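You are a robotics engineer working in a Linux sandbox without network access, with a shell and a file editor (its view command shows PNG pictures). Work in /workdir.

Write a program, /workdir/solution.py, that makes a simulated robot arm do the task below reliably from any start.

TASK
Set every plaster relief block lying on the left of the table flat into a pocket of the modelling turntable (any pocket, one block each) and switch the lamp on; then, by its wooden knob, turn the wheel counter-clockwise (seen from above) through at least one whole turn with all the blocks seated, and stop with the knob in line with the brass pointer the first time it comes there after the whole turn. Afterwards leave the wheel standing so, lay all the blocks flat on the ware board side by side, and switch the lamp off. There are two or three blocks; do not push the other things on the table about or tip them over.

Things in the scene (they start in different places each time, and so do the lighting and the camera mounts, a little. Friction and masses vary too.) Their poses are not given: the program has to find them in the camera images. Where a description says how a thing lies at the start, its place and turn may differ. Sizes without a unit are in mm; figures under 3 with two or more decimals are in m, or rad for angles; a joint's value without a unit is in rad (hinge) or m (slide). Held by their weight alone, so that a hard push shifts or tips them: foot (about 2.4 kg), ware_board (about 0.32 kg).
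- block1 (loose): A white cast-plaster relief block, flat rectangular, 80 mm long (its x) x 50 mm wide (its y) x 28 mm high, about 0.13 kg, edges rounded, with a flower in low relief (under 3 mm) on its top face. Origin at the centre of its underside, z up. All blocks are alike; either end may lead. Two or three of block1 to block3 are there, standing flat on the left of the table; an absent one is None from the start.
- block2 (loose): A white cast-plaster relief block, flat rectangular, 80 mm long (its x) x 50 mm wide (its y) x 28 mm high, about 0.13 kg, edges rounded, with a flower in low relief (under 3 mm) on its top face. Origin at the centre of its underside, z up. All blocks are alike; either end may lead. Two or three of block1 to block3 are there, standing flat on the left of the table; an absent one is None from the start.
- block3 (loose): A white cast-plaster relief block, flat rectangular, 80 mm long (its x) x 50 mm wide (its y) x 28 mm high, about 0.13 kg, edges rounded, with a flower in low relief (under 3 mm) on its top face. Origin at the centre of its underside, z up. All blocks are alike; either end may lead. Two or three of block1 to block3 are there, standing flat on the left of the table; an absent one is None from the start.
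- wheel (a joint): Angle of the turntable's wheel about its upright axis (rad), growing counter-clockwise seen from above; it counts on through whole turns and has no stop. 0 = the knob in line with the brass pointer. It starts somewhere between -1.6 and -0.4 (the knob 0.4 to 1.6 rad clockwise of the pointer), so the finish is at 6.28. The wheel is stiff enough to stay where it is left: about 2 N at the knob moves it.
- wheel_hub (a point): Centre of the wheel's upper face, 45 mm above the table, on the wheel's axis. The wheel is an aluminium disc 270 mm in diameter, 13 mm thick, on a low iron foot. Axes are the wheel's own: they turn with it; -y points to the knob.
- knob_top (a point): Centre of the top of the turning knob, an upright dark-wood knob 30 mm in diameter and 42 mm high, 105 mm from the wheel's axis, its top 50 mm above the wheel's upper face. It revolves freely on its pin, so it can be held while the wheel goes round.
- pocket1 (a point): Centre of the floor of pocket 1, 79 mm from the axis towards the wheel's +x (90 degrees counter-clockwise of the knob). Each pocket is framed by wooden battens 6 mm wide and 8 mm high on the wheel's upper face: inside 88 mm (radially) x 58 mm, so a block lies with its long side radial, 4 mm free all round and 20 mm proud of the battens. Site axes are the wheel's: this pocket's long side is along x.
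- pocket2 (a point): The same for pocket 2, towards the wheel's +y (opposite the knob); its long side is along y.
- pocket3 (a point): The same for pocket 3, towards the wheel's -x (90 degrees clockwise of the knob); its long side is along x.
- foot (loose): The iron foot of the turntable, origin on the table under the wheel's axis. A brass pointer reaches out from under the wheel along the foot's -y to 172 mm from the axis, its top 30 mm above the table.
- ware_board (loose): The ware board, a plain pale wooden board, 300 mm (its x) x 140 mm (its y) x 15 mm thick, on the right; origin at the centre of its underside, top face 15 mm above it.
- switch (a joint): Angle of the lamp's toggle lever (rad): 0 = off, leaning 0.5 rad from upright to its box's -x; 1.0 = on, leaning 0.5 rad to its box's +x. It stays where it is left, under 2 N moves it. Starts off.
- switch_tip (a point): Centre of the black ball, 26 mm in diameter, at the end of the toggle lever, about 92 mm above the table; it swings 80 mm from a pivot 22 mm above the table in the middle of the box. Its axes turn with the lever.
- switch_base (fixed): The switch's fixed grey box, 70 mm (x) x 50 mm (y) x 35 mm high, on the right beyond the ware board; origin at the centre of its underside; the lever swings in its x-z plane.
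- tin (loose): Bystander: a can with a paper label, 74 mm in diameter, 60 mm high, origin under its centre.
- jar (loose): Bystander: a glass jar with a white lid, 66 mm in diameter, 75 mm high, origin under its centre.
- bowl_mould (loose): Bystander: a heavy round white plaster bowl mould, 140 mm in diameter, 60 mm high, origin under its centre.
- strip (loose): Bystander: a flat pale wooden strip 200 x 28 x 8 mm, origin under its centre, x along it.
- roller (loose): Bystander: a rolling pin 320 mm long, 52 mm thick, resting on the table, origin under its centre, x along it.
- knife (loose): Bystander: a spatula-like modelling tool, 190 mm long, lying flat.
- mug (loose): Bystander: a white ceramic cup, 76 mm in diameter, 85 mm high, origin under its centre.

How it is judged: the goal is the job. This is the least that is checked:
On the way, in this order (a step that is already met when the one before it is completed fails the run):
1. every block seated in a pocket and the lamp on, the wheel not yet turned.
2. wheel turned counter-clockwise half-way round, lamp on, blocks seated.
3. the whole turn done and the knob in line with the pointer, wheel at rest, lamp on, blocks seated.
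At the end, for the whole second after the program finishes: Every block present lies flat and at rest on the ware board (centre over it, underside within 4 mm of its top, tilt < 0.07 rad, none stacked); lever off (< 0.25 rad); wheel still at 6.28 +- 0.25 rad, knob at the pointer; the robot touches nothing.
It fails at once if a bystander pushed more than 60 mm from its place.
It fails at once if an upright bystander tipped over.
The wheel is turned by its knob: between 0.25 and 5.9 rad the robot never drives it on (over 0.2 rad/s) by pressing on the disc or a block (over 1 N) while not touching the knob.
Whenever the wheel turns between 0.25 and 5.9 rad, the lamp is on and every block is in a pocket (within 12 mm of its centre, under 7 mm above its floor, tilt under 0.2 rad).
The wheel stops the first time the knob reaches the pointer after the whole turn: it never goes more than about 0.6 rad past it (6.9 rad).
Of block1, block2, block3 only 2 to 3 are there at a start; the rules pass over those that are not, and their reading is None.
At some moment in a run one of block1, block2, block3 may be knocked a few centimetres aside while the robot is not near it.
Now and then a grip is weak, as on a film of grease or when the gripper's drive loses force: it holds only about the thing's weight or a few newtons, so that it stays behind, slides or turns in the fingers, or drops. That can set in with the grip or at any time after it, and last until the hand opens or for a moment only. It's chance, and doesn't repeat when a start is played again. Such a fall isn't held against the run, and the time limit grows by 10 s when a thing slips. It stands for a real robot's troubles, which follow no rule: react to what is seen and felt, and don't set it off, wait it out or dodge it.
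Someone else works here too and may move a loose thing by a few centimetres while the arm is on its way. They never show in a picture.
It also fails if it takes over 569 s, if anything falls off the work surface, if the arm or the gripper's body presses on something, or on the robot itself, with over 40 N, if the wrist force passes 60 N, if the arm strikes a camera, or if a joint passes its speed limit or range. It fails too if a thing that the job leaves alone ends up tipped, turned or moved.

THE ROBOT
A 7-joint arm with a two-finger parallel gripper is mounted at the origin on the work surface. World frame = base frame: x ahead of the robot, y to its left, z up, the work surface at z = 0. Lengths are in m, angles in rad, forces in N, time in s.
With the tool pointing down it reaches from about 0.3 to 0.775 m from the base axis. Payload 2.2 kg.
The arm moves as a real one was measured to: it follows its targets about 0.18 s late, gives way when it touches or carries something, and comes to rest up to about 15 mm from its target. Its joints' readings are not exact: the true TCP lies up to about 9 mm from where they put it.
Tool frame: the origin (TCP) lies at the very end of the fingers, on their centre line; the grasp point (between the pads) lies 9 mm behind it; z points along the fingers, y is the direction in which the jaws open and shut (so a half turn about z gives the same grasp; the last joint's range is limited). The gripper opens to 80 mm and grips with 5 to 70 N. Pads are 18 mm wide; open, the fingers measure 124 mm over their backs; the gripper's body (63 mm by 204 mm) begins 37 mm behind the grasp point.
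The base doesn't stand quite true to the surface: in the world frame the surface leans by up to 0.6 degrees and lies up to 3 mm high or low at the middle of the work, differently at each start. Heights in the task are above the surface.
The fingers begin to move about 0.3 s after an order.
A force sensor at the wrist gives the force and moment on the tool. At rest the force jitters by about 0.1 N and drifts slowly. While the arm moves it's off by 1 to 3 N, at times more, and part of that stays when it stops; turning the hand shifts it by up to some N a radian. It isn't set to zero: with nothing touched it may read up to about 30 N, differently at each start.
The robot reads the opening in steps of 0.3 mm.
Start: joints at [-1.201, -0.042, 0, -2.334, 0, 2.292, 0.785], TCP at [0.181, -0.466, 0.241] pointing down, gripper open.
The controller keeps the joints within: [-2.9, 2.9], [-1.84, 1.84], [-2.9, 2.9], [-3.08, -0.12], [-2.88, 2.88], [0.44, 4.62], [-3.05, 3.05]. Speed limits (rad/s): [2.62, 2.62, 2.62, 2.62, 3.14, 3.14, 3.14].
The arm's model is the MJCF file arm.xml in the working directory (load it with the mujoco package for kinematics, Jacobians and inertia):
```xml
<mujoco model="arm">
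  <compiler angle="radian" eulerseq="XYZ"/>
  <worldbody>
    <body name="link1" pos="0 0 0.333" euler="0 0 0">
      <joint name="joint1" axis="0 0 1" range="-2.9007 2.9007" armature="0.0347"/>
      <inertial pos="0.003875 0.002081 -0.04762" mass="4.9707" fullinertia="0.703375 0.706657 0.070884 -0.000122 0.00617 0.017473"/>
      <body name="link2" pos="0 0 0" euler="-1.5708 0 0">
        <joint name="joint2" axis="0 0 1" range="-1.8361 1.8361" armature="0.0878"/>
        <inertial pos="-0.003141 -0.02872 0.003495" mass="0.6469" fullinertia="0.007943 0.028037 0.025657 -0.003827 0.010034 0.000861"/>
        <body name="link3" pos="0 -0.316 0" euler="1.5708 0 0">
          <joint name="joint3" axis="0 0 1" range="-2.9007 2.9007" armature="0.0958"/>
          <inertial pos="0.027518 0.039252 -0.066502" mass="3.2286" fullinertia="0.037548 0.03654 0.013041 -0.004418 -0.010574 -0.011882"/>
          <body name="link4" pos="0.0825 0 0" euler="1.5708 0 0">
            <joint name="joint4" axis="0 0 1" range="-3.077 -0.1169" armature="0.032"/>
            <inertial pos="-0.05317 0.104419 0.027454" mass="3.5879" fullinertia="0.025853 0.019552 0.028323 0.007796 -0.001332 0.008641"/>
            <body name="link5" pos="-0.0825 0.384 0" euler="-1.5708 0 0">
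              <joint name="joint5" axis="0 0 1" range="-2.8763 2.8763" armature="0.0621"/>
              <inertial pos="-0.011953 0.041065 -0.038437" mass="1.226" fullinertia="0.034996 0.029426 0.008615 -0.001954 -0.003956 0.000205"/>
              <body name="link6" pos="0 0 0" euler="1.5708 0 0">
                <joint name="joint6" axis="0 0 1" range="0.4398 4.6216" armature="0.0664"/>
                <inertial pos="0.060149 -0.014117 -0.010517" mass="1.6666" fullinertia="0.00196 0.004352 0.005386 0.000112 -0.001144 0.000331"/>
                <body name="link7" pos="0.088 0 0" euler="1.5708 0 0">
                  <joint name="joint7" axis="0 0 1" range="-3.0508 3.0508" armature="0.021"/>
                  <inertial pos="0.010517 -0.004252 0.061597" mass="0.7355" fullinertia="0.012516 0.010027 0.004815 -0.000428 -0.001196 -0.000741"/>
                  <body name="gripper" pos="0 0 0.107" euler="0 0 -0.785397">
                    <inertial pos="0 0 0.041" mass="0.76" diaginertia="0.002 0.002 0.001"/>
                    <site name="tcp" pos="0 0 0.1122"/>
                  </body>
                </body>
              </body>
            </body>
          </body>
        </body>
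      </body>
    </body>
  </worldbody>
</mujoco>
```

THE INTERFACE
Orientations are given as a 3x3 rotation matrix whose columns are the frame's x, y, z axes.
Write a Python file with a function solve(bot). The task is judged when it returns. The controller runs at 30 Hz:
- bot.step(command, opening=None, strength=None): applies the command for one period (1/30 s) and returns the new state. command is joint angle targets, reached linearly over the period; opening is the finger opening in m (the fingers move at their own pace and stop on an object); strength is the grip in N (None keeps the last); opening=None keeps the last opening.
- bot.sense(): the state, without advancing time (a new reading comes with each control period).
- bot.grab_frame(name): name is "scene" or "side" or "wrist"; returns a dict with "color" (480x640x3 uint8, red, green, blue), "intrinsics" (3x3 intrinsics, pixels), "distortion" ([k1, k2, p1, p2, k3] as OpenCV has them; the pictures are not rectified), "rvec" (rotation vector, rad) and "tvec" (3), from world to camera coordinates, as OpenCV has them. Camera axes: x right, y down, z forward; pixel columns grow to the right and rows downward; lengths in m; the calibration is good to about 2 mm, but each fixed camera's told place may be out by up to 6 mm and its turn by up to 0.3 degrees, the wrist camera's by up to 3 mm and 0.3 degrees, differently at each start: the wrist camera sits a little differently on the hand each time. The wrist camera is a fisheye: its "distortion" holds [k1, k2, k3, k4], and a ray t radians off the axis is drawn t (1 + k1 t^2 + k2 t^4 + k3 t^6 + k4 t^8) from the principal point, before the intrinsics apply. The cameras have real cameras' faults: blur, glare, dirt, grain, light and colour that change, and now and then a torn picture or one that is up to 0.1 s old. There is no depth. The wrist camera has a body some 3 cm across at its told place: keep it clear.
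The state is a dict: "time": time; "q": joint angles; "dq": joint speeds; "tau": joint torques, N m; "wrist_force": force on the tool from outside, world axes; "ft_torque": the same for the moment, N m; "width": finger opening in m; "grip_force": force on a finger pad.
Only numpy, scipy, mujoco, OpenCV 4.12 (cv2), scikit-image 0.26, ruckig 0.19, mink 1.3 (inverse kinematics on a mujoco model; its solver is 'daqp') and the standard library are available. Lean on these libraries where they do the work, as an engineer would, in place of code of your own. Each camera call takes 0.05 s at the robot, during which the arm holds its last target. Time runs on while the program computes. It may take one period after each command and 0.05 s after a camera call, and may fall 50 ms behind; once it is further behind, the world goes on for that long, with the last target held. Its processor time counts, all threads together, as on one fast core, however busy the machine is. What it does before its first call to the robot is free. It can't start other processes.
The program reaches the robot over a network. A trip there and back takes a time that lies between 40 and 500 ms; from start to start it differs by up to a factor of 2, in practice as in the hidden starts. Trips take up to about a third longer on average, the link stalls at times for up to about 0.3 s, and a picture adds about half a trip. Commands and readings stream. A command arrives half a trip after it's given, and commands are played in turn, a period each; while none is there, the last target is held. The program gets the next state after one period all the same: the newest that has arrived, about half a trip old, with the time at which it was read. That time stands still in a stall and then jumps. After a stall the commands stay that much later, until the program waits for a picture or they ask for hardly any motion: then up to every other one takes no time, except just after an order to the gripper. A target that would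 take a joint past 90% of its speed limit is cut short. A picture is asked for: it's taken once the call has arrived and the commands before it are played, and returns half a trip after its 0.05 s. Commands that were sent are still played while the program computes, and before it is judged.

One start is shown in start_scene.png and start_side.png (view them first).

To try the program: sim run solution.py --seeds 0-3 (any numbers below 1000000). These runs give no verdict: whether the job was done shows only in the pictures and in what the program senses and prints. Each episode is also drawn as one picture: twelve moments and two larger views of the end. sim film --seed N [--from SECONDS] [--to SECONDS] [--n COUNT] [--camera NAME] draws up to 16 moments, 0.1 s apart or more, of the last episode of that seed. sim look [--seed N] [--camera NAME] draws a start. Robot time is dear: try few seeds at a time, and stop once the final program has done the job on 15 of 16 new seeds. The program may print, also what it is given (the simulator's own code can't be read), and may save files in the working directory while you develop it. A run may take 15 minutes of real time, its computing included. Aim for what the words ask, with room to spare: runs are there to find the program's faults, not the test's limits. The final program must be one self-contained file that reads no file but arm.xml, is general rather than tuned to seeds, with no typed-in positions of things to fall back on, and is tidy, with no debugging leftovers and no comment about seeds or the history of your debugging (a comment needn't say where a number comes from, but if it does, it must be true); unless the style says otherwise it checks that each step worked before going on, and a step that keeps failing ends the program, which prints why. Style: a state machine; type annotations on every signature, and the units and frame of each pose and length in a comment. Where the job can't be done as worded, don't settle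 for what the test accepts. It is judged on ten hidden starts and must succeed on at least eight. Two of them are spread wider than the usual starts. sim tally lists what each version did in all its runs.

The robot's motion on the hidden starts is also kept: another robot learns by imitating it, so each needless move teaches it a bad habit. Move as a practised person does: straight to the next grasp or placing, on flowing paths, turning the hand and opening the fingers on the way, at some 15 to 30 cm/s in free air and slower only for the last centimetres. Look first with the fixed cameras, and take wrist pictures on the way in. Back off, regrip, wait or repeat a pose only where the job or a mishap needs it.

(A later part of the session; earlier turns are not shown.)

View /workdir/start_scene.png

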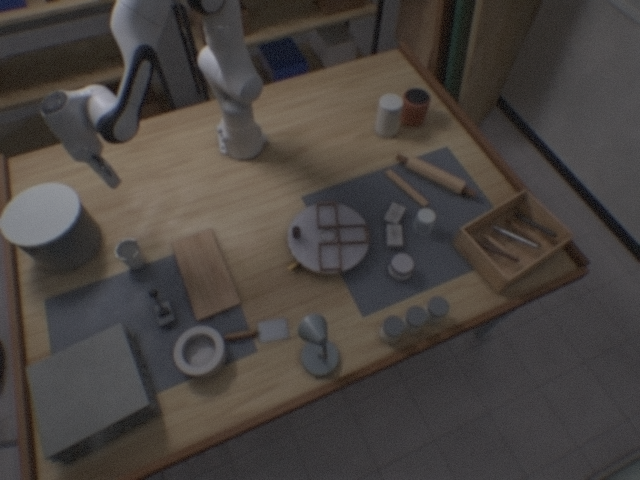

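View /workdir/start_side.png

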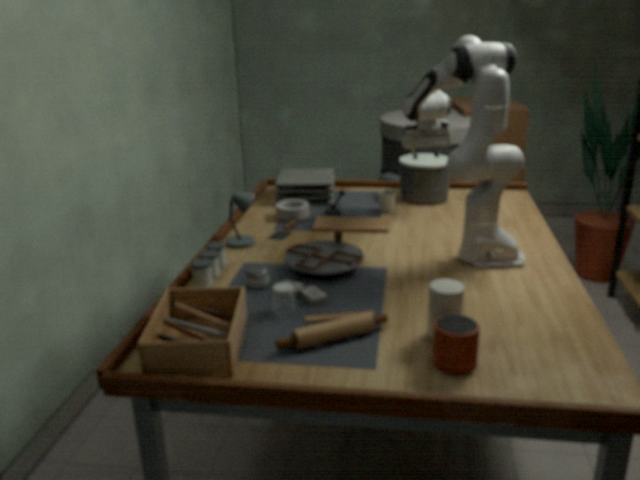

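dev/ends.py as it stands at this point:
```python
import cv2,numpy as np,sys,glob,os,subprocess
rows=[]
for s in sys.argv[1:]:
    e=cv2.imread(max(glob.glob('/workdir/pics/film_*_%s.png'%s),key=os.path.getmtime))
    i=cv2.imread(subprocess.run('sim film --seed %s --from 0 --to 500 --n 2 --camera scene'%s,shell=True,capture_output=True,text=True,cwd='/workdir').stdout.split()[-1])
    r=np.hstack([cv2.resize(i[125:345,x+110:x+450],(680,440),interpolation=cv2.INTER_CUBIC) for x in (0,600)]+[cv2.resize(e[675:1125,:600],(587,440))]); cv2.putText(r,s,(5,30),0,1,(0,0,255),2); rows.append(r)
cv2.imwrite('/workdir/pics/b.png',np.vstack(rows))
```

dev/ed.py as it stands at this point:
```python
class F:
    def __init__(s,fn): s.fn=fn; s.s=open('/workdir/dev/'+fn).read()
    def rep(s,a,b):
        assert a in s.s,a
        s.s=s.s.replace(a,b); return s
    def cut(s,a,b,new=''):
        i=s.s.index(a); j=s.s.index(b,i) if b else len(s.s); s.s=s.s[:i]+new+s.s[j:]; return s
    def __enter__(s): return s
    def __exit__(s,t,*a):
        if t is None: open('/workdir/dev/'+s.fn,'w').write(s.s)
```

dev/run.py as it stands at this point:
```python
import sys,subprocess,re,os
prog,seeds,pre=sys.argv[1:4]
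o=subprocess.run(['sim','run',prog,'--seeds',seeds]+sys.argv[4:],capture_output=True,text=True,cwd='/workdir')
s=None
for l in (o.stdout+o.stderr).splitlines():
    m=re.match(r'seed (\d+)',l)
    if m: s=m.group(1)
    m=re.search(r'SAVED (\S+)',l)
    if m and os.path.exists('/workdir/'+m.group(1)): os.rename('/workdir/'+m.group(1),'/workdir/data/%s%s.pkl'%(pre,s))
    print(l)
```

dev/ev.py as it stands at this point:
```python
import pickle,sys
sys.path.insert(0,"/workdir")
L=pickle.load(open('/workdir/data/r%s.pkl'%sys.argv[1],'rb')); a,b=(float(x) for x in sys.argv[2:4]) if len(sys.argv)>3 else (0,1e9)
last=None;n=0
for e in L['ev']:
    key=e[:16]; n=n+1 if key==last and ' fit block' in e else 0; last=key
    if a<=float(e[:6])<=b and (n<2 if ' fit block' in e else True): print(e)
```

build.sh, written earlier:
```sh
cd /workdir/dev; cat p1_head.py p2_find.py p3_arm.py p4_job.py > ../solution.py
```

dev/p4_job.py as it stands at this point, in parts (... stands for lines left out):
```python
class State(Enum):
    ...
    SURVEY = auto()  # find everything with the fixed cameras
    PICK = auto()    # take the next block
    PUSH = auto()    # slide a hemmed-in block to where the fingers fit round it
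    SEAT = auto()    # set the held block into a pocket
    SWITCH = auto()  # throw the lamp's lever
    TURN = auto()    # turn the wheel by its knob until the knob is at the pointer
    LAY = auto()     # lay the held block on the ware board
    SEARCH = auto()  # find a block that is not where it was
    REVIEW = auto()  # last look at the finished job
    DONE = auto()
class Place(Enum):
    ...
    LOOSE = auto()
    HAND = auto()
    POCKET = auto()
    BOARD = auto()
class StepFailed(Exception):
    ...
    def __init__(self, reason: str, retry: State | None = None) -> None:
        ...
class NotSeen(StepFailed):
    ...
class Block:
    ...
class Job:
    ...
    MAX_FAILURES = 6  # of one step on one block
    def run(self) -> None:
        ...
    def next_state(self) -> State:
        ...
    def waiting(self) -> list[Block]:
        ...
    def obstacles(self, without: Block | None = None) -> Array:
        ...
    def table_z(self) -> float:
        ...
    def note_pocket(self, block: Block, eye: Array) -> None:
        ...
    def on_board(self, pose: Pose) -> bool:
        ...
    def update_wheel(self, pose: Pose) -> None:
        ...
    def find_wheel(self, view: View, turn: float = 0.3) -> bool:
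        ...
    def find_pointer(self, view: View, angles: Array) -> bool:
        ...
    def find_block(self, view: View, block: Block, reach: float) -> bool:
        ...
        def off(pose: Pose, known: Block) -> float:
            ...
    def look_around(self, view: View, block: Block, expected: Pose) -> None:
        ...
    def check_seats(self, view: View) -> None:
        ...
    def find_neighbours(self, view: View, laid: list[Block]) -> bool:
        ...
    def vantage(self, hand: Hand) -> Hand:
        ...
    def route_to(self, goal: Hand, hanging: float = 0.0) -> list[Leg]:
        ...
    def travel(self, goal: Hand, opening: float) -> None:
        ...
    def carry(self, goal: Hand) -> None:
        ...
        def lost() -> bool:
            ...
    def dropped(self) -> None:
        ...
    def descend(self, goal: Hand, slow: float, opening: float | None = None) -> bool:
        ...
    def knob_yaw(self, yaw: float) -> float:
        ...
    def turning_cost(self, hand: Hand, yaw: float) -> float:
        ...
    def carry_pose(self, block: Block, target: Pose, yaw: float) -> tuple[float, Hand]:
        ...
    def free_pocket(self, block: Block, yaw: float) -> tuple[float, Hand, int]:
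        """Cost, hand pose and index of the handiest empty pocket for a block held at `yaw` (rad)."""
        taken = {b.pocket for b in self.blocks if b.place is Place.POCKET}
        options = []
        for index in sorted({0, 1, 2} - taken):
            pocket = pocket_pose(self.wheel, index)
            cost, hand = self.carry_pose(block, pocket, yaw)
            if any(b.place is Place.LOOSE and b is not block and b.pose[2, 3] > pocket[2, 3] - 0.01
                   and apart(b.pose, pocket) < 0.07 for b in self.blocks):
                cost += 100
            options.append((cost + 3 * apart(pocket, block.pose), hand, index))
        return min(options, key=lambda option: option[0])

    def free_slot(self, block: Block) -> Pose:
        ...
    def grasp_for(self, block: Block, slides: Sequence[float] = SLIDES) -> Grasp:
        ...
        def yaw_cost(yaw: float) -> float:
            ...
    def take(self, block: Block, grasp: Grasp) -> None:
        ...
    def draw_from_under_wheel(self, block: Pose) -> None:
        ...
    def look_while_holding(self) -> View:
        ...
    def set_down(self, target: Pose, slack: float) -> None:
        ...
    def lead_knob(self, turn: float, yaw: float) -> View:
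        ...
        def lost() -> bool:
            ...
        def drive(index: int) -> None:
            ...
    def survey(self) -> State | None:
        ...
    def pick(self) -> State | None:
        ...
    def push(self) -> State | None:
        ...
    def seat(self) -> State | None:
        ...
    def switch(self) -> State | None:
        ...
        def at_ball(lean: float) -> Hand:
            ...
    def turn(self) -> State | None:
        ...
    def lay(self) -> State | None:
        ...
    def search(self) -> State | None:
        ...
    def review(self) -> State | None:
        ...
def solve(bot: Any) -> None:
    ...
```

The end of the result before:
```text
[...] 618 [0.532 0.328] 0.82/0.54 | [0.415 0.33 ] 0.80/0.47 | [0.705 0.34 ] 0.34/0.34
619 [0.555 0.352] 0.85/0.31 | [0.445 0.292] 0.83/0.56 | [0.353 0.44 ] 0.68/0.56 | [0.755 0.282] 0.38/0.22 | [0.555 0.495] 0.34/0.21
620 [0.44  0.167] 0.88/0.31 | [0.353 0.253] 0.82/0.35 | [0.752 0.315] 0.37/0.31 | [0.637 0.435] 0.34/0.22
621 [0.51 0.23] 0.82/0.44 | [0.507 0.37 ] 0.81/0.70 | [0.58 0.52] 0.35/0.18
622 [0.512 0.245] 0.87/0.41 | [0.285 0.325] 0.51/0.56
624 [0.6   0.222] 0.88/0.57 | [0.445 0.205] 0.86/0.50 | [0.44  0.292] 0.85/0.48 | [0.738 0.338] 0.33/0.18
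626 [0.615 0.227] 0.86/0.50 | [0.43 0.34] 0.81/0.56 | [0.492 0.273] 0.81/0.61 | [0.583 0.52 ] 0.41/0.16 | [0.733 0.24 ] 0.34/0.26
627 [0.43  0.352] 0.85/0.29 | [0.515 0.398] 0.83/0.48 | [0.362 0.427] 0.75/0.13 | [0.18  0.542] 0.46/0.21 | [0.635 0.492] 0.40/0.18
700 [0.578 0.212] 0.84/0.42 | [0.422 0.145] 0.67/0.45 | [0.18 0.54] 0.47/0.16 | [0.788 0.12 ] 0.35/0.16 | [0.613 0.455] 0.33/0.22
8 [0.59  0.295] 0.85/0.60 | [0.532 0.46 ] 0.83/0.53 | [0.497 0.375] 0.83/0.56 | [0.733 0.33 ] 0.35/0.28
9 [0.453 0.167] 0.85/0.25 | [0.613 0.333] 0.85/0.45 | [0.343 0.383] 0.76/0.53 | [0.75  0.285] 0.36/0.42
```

```bash
cd /workdir; rm dev/sol_loose.py; python -m pyflakes solution.py; awk 'length>110' solution.py; md5sum solution.py; sim run solution.py --seeds 710-713 | grep -v drawn; python dev/ends.py 710 711 712 713
```

View /workdir/pics/b.png

```text
c08618ca55778c6841dae6044382c42d  solution.py
seed 710: ran (105.76 s, 2.6 s of it while the program computed)
  peaks (forces smoothed over 0.04 s; joint_speed as a share of its limit): {'wrist_N': 8.58, 'joint_speed': 0.47}; upsets: ['block3 knocked at 68.6 s']
  printed:
    Job done after 104.1 s.
seed 711: ran (112.55 s, 2.27 s of it while the program computed)
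  peaks (forces smoothed over 0.04 s; joint_speed as a share of its limit): {'wrist_N': 8.99, 'joint_speed': 0.62}; upsets: ['block1 was moved 17 mm at 5.7 s']
  printed:
    92.7 s, LAY: the block slipped out of the fingers
    Job done after 110.9 s.
seed 712: ran (84.26 s, 1.99 s of it while the program computed)
  peaks (forces smoothed over 0.04 s; joint_speed as a share of its limit): {'wrist_N': 11.33, 'joint_speed': 0.66}; upsets: ['foot was moved 18 mm at 11.9 s']
  printed:
    Job done after 82.5 s.
seed 713: ran (112.17 s, 3.42 s of it while the program computed)
  peaks (forces smoothed over 0.04 s; joint_speed as a share of its limit): {'wrist_N': 12.87, 'joint_speed': 0.55}; upsets: ['block1 was moved 25 mm at 5.9 s']
  printed:
    28.5 s, PICK: there is no room for the fingers round the block
    67.0 s, TURN: the knob was not seen in line with the pointer
    Job done after 110.5 s.
4 run
```

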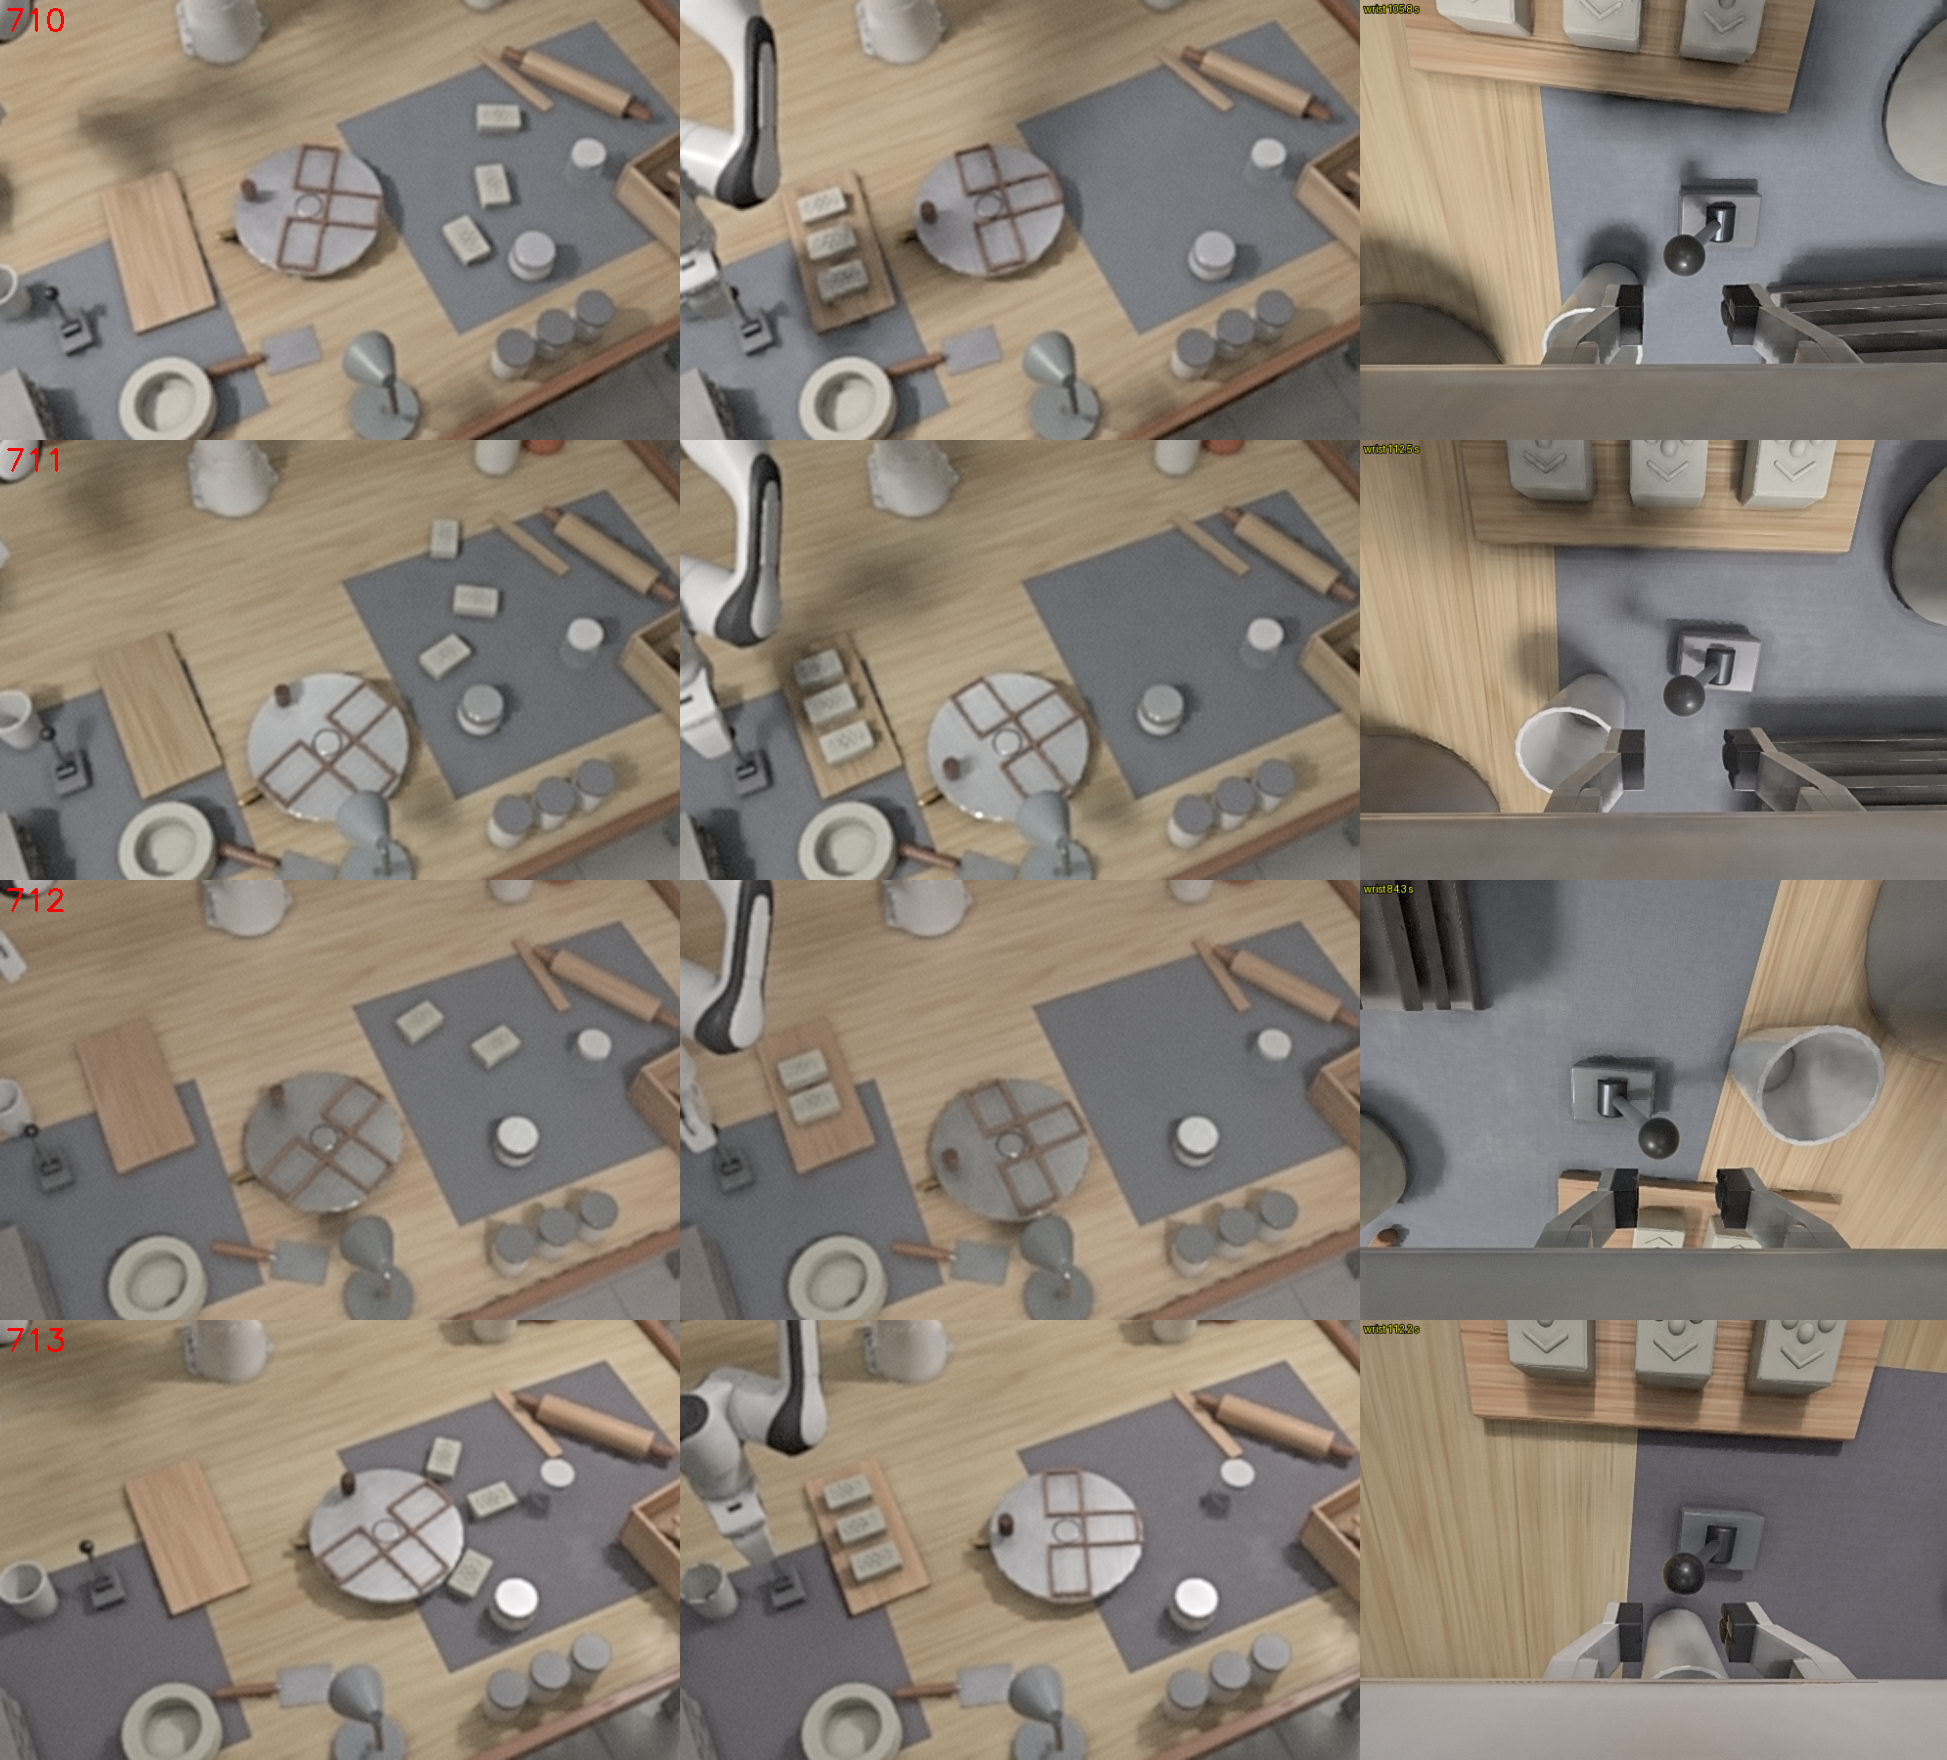

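```bash
cd /workdir; sim run solution.py --seeds 714-717 | grep -v drawn; python dev/ends.py 714 715 716 717; sim film --seed 713 --from 63 --to 73 --n 12 --camera wrist
```

View /workdir/pics/b.png

```text
seed 714: stopped at 54.35 s: the program stopped with an error, or used up its computing time (54.35 s, 2.08 s of it while the program computed)
  peaks (forces smoothed over 0.04 s; joint_speed as a share of its limit): {'wrist_N': 7.46, 'joint_speed': 0.65}
  printed:
    Traceback (most recent call last):
      File "/workdir/solution.py", line 1794, in solve
        Job(Arm(bot)).run()
        ~~~~~~~~~~~~~~~~~^^
      File "/workdir/solution.py", line 1234, in run
        state, self.unseen = steps[state]() or self.next_state(), 0
                             ~~~~~~~~~~~~^^
      File "/workdir/solution.py", line 1614, in pick
        grasp = self.grasp_for(block)
      File "/workdir/solution.py", line 1484, in grasp_for
        return plan_grasp(block.pose, self.obstacles(block), yaw_cost, slides)
      File "/workdir/solution.py", line 1065, in plan_grasp
        turning = yaw_cost(yaw)
      File "/workdir/solution.py", line 1481, in yaw_cost
        else self.free_pocket(block, yaw))
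             ~~~~~~~~~~~~~~~~^^^^^^^^^^^^
      File "/workdir/solution.py", line 1462, in free_pocket
        return min(options, key=lambda option: option[0])
    ValueError: min() iterable argument is empty
    27.4 s, PICK: there is no room for the fingers round the block
    52.0 s, TURN: a block is not seated in its pocket
seed 715: ran (113.73 s, 2.93 s of it while the program computed)
  peaks (forces smoothed over 0.04 s; joint_speed as a share of its limit): {'wrist_N': 7.6, 'joint_speed': 0.65}; upsets: ['block1 was moved 33 mm at 6.4 s']
  printed:
    23.3 s, SEAT: the block slipped out of the fingers
    Job done after 112.1 s.
seed 716: ran (112.32 s, 2.85 s of it while the program computed)
  peaks (forces smoothed over 0.04 s; joint_speed as a share of its limit): {'wrist_N': 10.99, 'joint_speed': 0.68}; upsets: ['block1 was moved 35 mm at 6.0 s']
  printed:
    28.4 s, PICK: there is no room for the fingers round the block
    Job done after 110.7 s.
seed 717: ran (113.9 s, 4.02 s of it while the program computed)
  peaks (forces smoothed over 0.04 s; joint_speed as a share of its limit): {'wrist_N': 9.24, 'joint_speed': 0.52}; upsets: ['block3 knocked at 13.3 s']
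  printed:
    19.9 s, PICK: the block is not where it was
    66.0 s, TURN: the knob was not seen in line with the pointer
    Job done after 112.2 s.
4 run
picture: /workdir/pics/part_56_713.png
```

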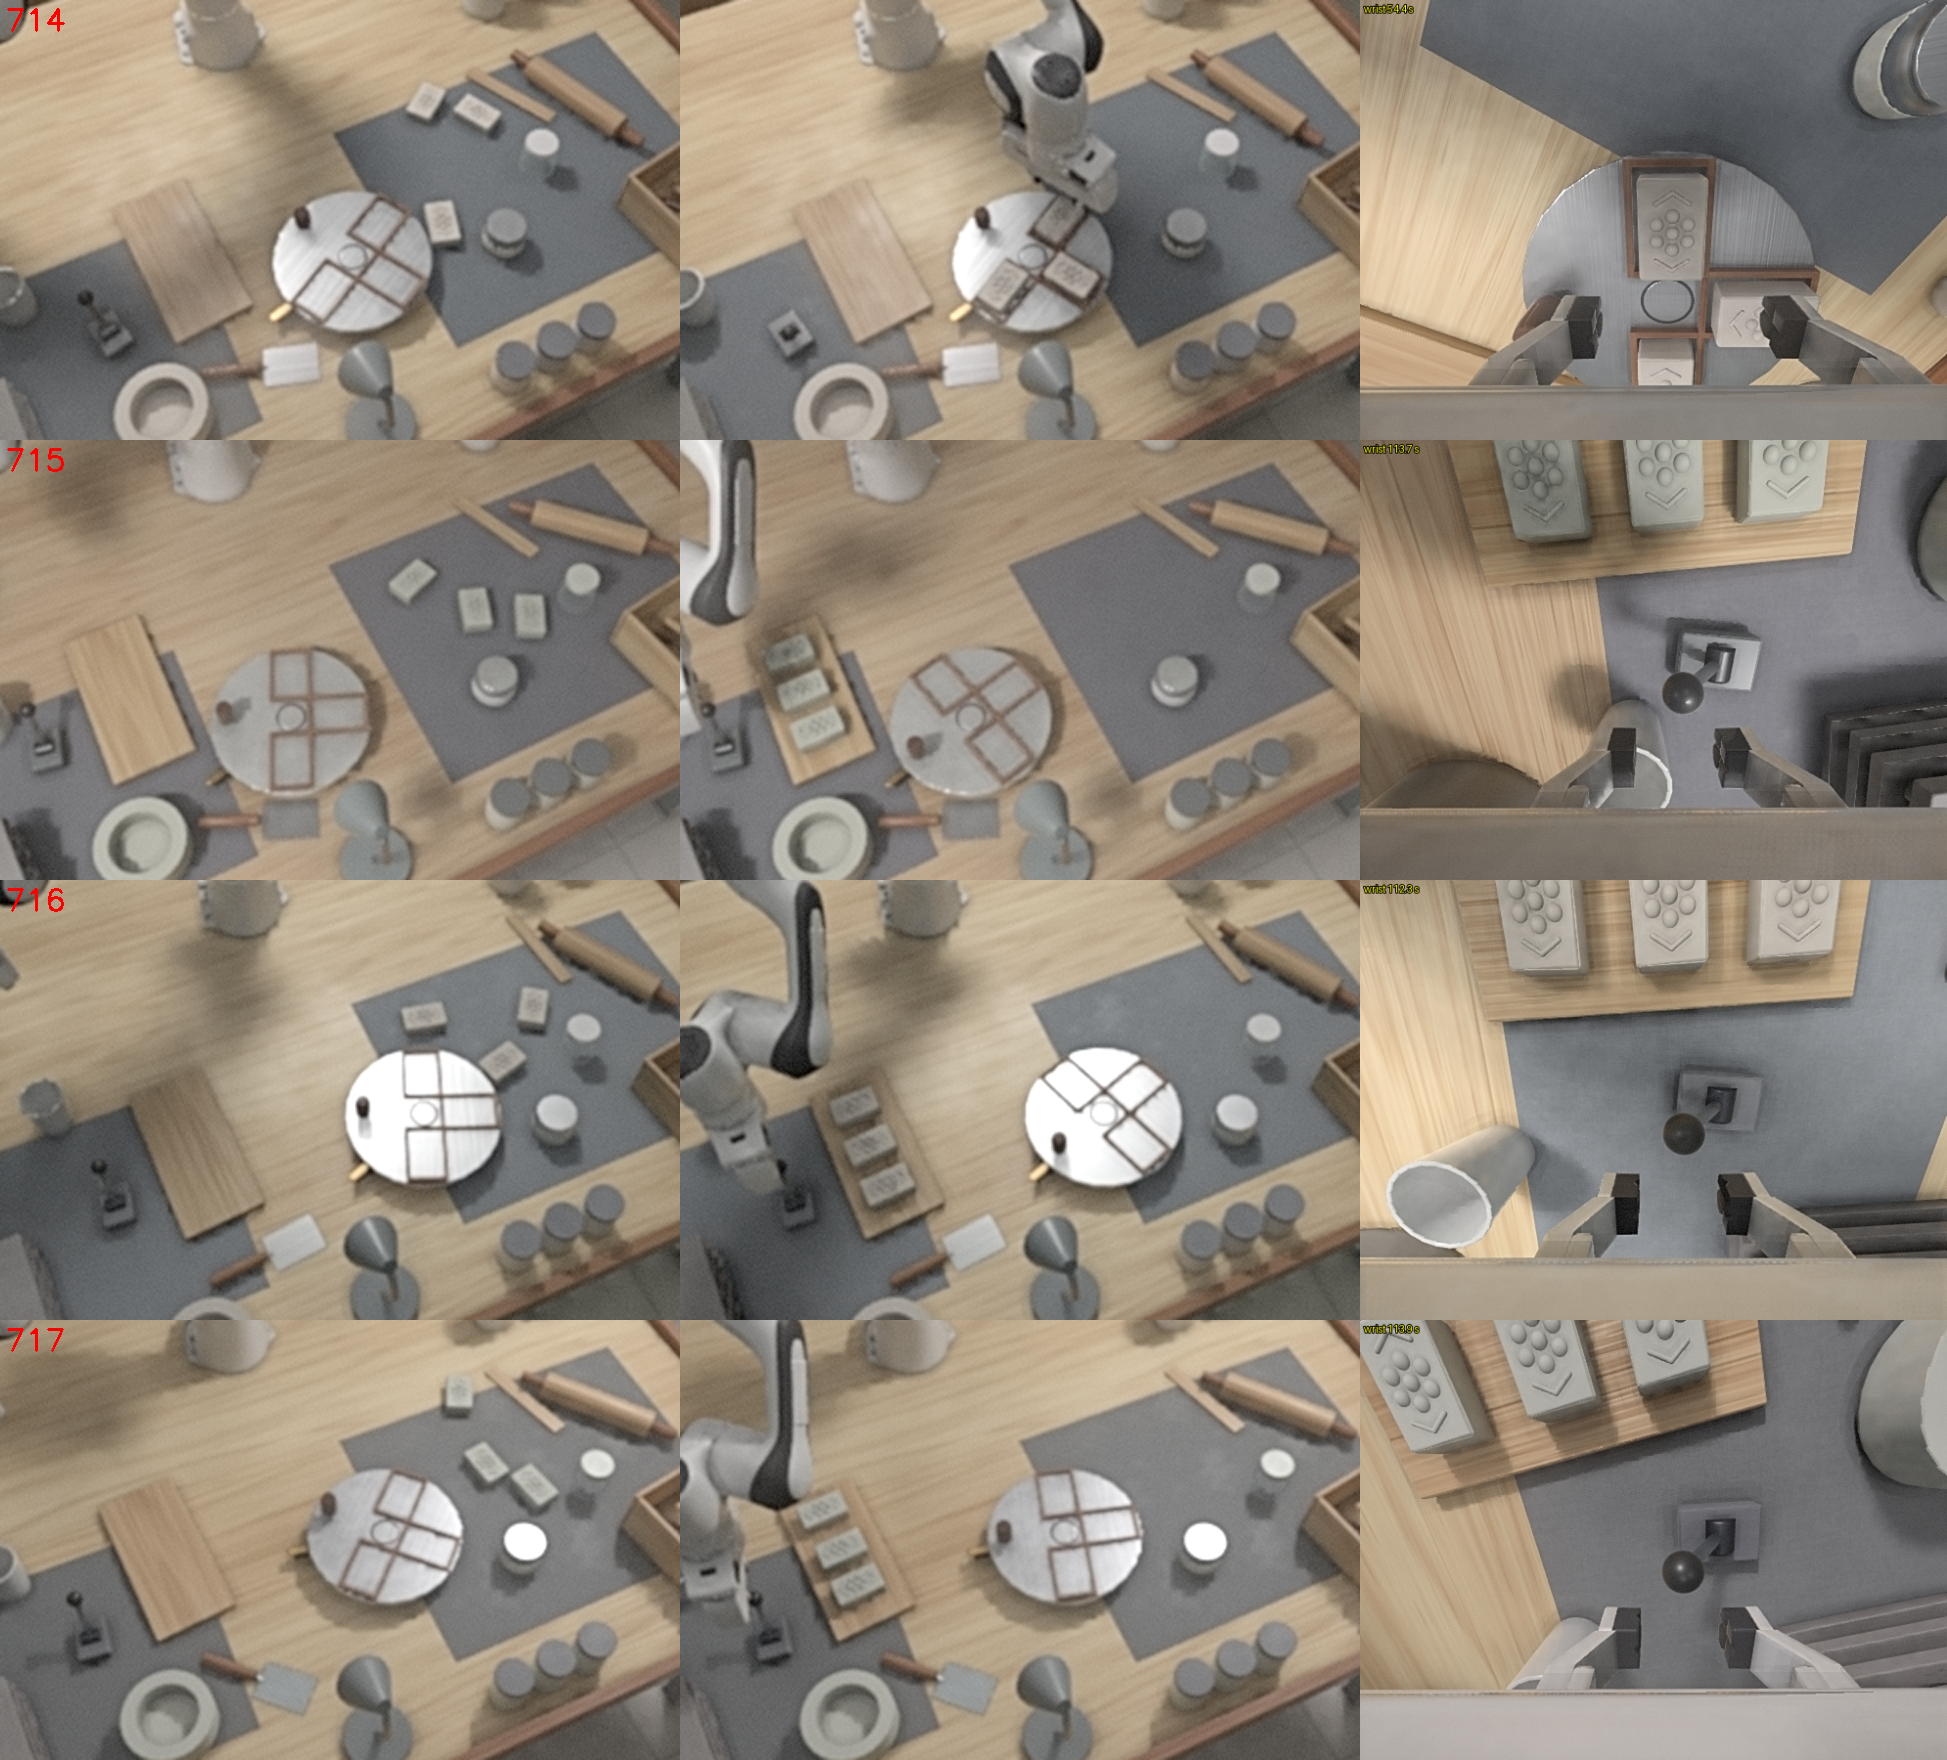

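View /workdir/pics/part_56_713.png

```bash
cd /workdir/dev; python - <<'E'
from ed import F
with F('p4_job.py') as f:
    f.rep("taken = {b.pocket for b in self.blocks if b.place is Place.POCKET}","taken = {b.pocket for b in self.blocks if b is not block and b.place is Place.POCKET}")
E
sh build.sh; python run.py dev/rec.py 714 r | grep -v 'drawn\|SAVED'; python run.py dev/rec.py 717 r | grep -v 'drawn\|SAVED'; python ev.py 714 48 72; python ev.py 717 50 72; sed -n '/^def plan_grasp/,/^def graspable/p' p3_arm.py
```

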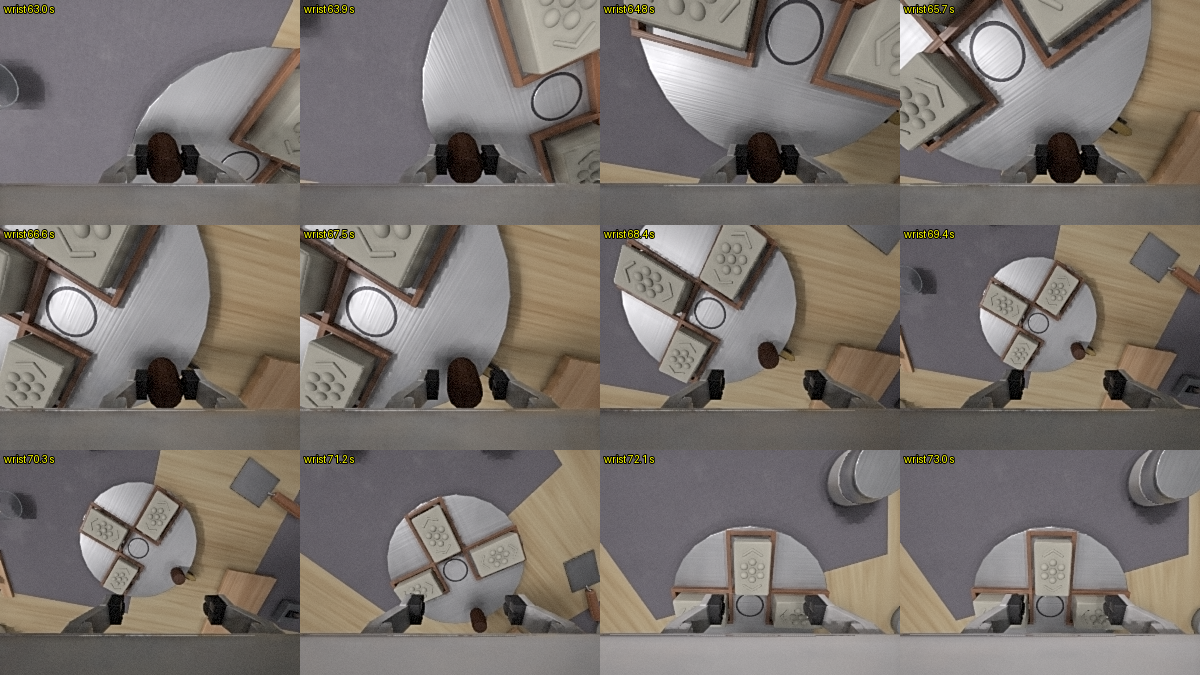

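```text
seed 714: stopped at 104.97 s: the program stopped with an error, or used up its computing time (104.97 s, 2.67 s of it while the program computed)
  peaks (forces smoothed over 0.04 s; joint_speed as a share of its limit): {'wrist_N': 7.45, 'joint_speed': 0.65}
  printed:
    Traceback (most recent call last):
      File "/workdir/dev/rec.py", line 66, in solve
    TypeError: cannot pickle 'module' object
    27.3 s, PICK: there is no room for the fingers round the block
    Job done after 103.4 s.
1 run
seed 717: stopped at 125.07 s: the program stopped with an error, or used up its computing time (125.07 s, 4.77 s of it while the program computed)
  peaks (forces smoothed over 0.04 s; joint_speed as a share of its limit): {'wrist_N': 8.31, 'joint_speed': 0.62}; upsets: ['block3 knocked at 13.2 s']
  printed:
    Traceback (most recent call last):
      File "/workdir/dev/rec.py", line 66, in solve
    TypeError: cannot pickle 'module' object
    19.9 s, PICK: the block is not where it was
    24.1 s, PICK: the block is hemmed in, so another goes first
    36.9 s, PICK: there is no room for the fingers round the block
    76.8 s, TURN: the knob was not seen in line with the pointer
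    Job done after 123.1 s.
1 run
def plan_grasp(block: Pose, obstacles: Array, yaw_cost: Callable[[float], float],
               slides: Sequence[float]) -> Grasp:
    """The plainest grasp across a block's width that leaves the hand room.

    In a tight spot the hand moves along the block by one of `slides` (m), stands off to one side,
    grips higher or leans.
    """
    obstacles, options = beside(block, obstacles, 0.15), []
    for yaw in yaw_choices(block[:3, 3], yaw_of(block)):
        turning = yaw_cost(yaw)
        for slide, (aside, opening), higher, roll in itertools.product(
                slides, STANCES, (0.0, 0.003), (0.0, 0.1, -0.1, 0.2, -0.2)):
            gap = (opening - BLOCK[1]) / 2 - abs(aside)
            oddness = 35 * abs(slide) + 40 * abs(aside) + 60 * (0.009 - gap) + 80 * higher + 7 * abs(roll)
            options.append((turning + oddness, yaw, slide, aside, opening, higher, roll))
    best = None
    for cost, yaw, slide, aside, opening, higher, roll in sorted(options):
        if best is not None and cost >= best.cost:
            break
        centre = apply(block, np.array([slide, aside, GRASP_HEIGHT + higher]))
        hand = np.array([*centre, yaw, roll])
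        room = room_around(hand, opening, obstacles)
        cost += 350 * max(0.0, ROOM - room) + 60 * overreach(hand)
        if best is None or cost < best.cost:
            best = Grasp(hand, opening, room, cost)
    return best


def graspable(block: Pose, obstacles: Array) -> bool:
Traceback (most recent call last):
  File "/workdir/dev/ev.py", line 3, in <module>
    L=pickle.load(open('/workdir/data/r%s.pkl'%sys.argv[1],'rb')); a,b=(float(x) for x in sys.argv[2:4]) if len(sys.argv)>3 else (0,1e9)
EOFError: Ran out of input
Traceback (most recent call last):
  File "/workdir/dev/ev.py", line 3, in <module>
    L=pickle.load(open('/workdir/data/r%s.pkl'%sys.argv[1],'rb')); a,b=(float(x) for x in sys.argv[2:4]) if len(sys.argv)>3 else (0,1e9)
EOFError: Ran out of input
```

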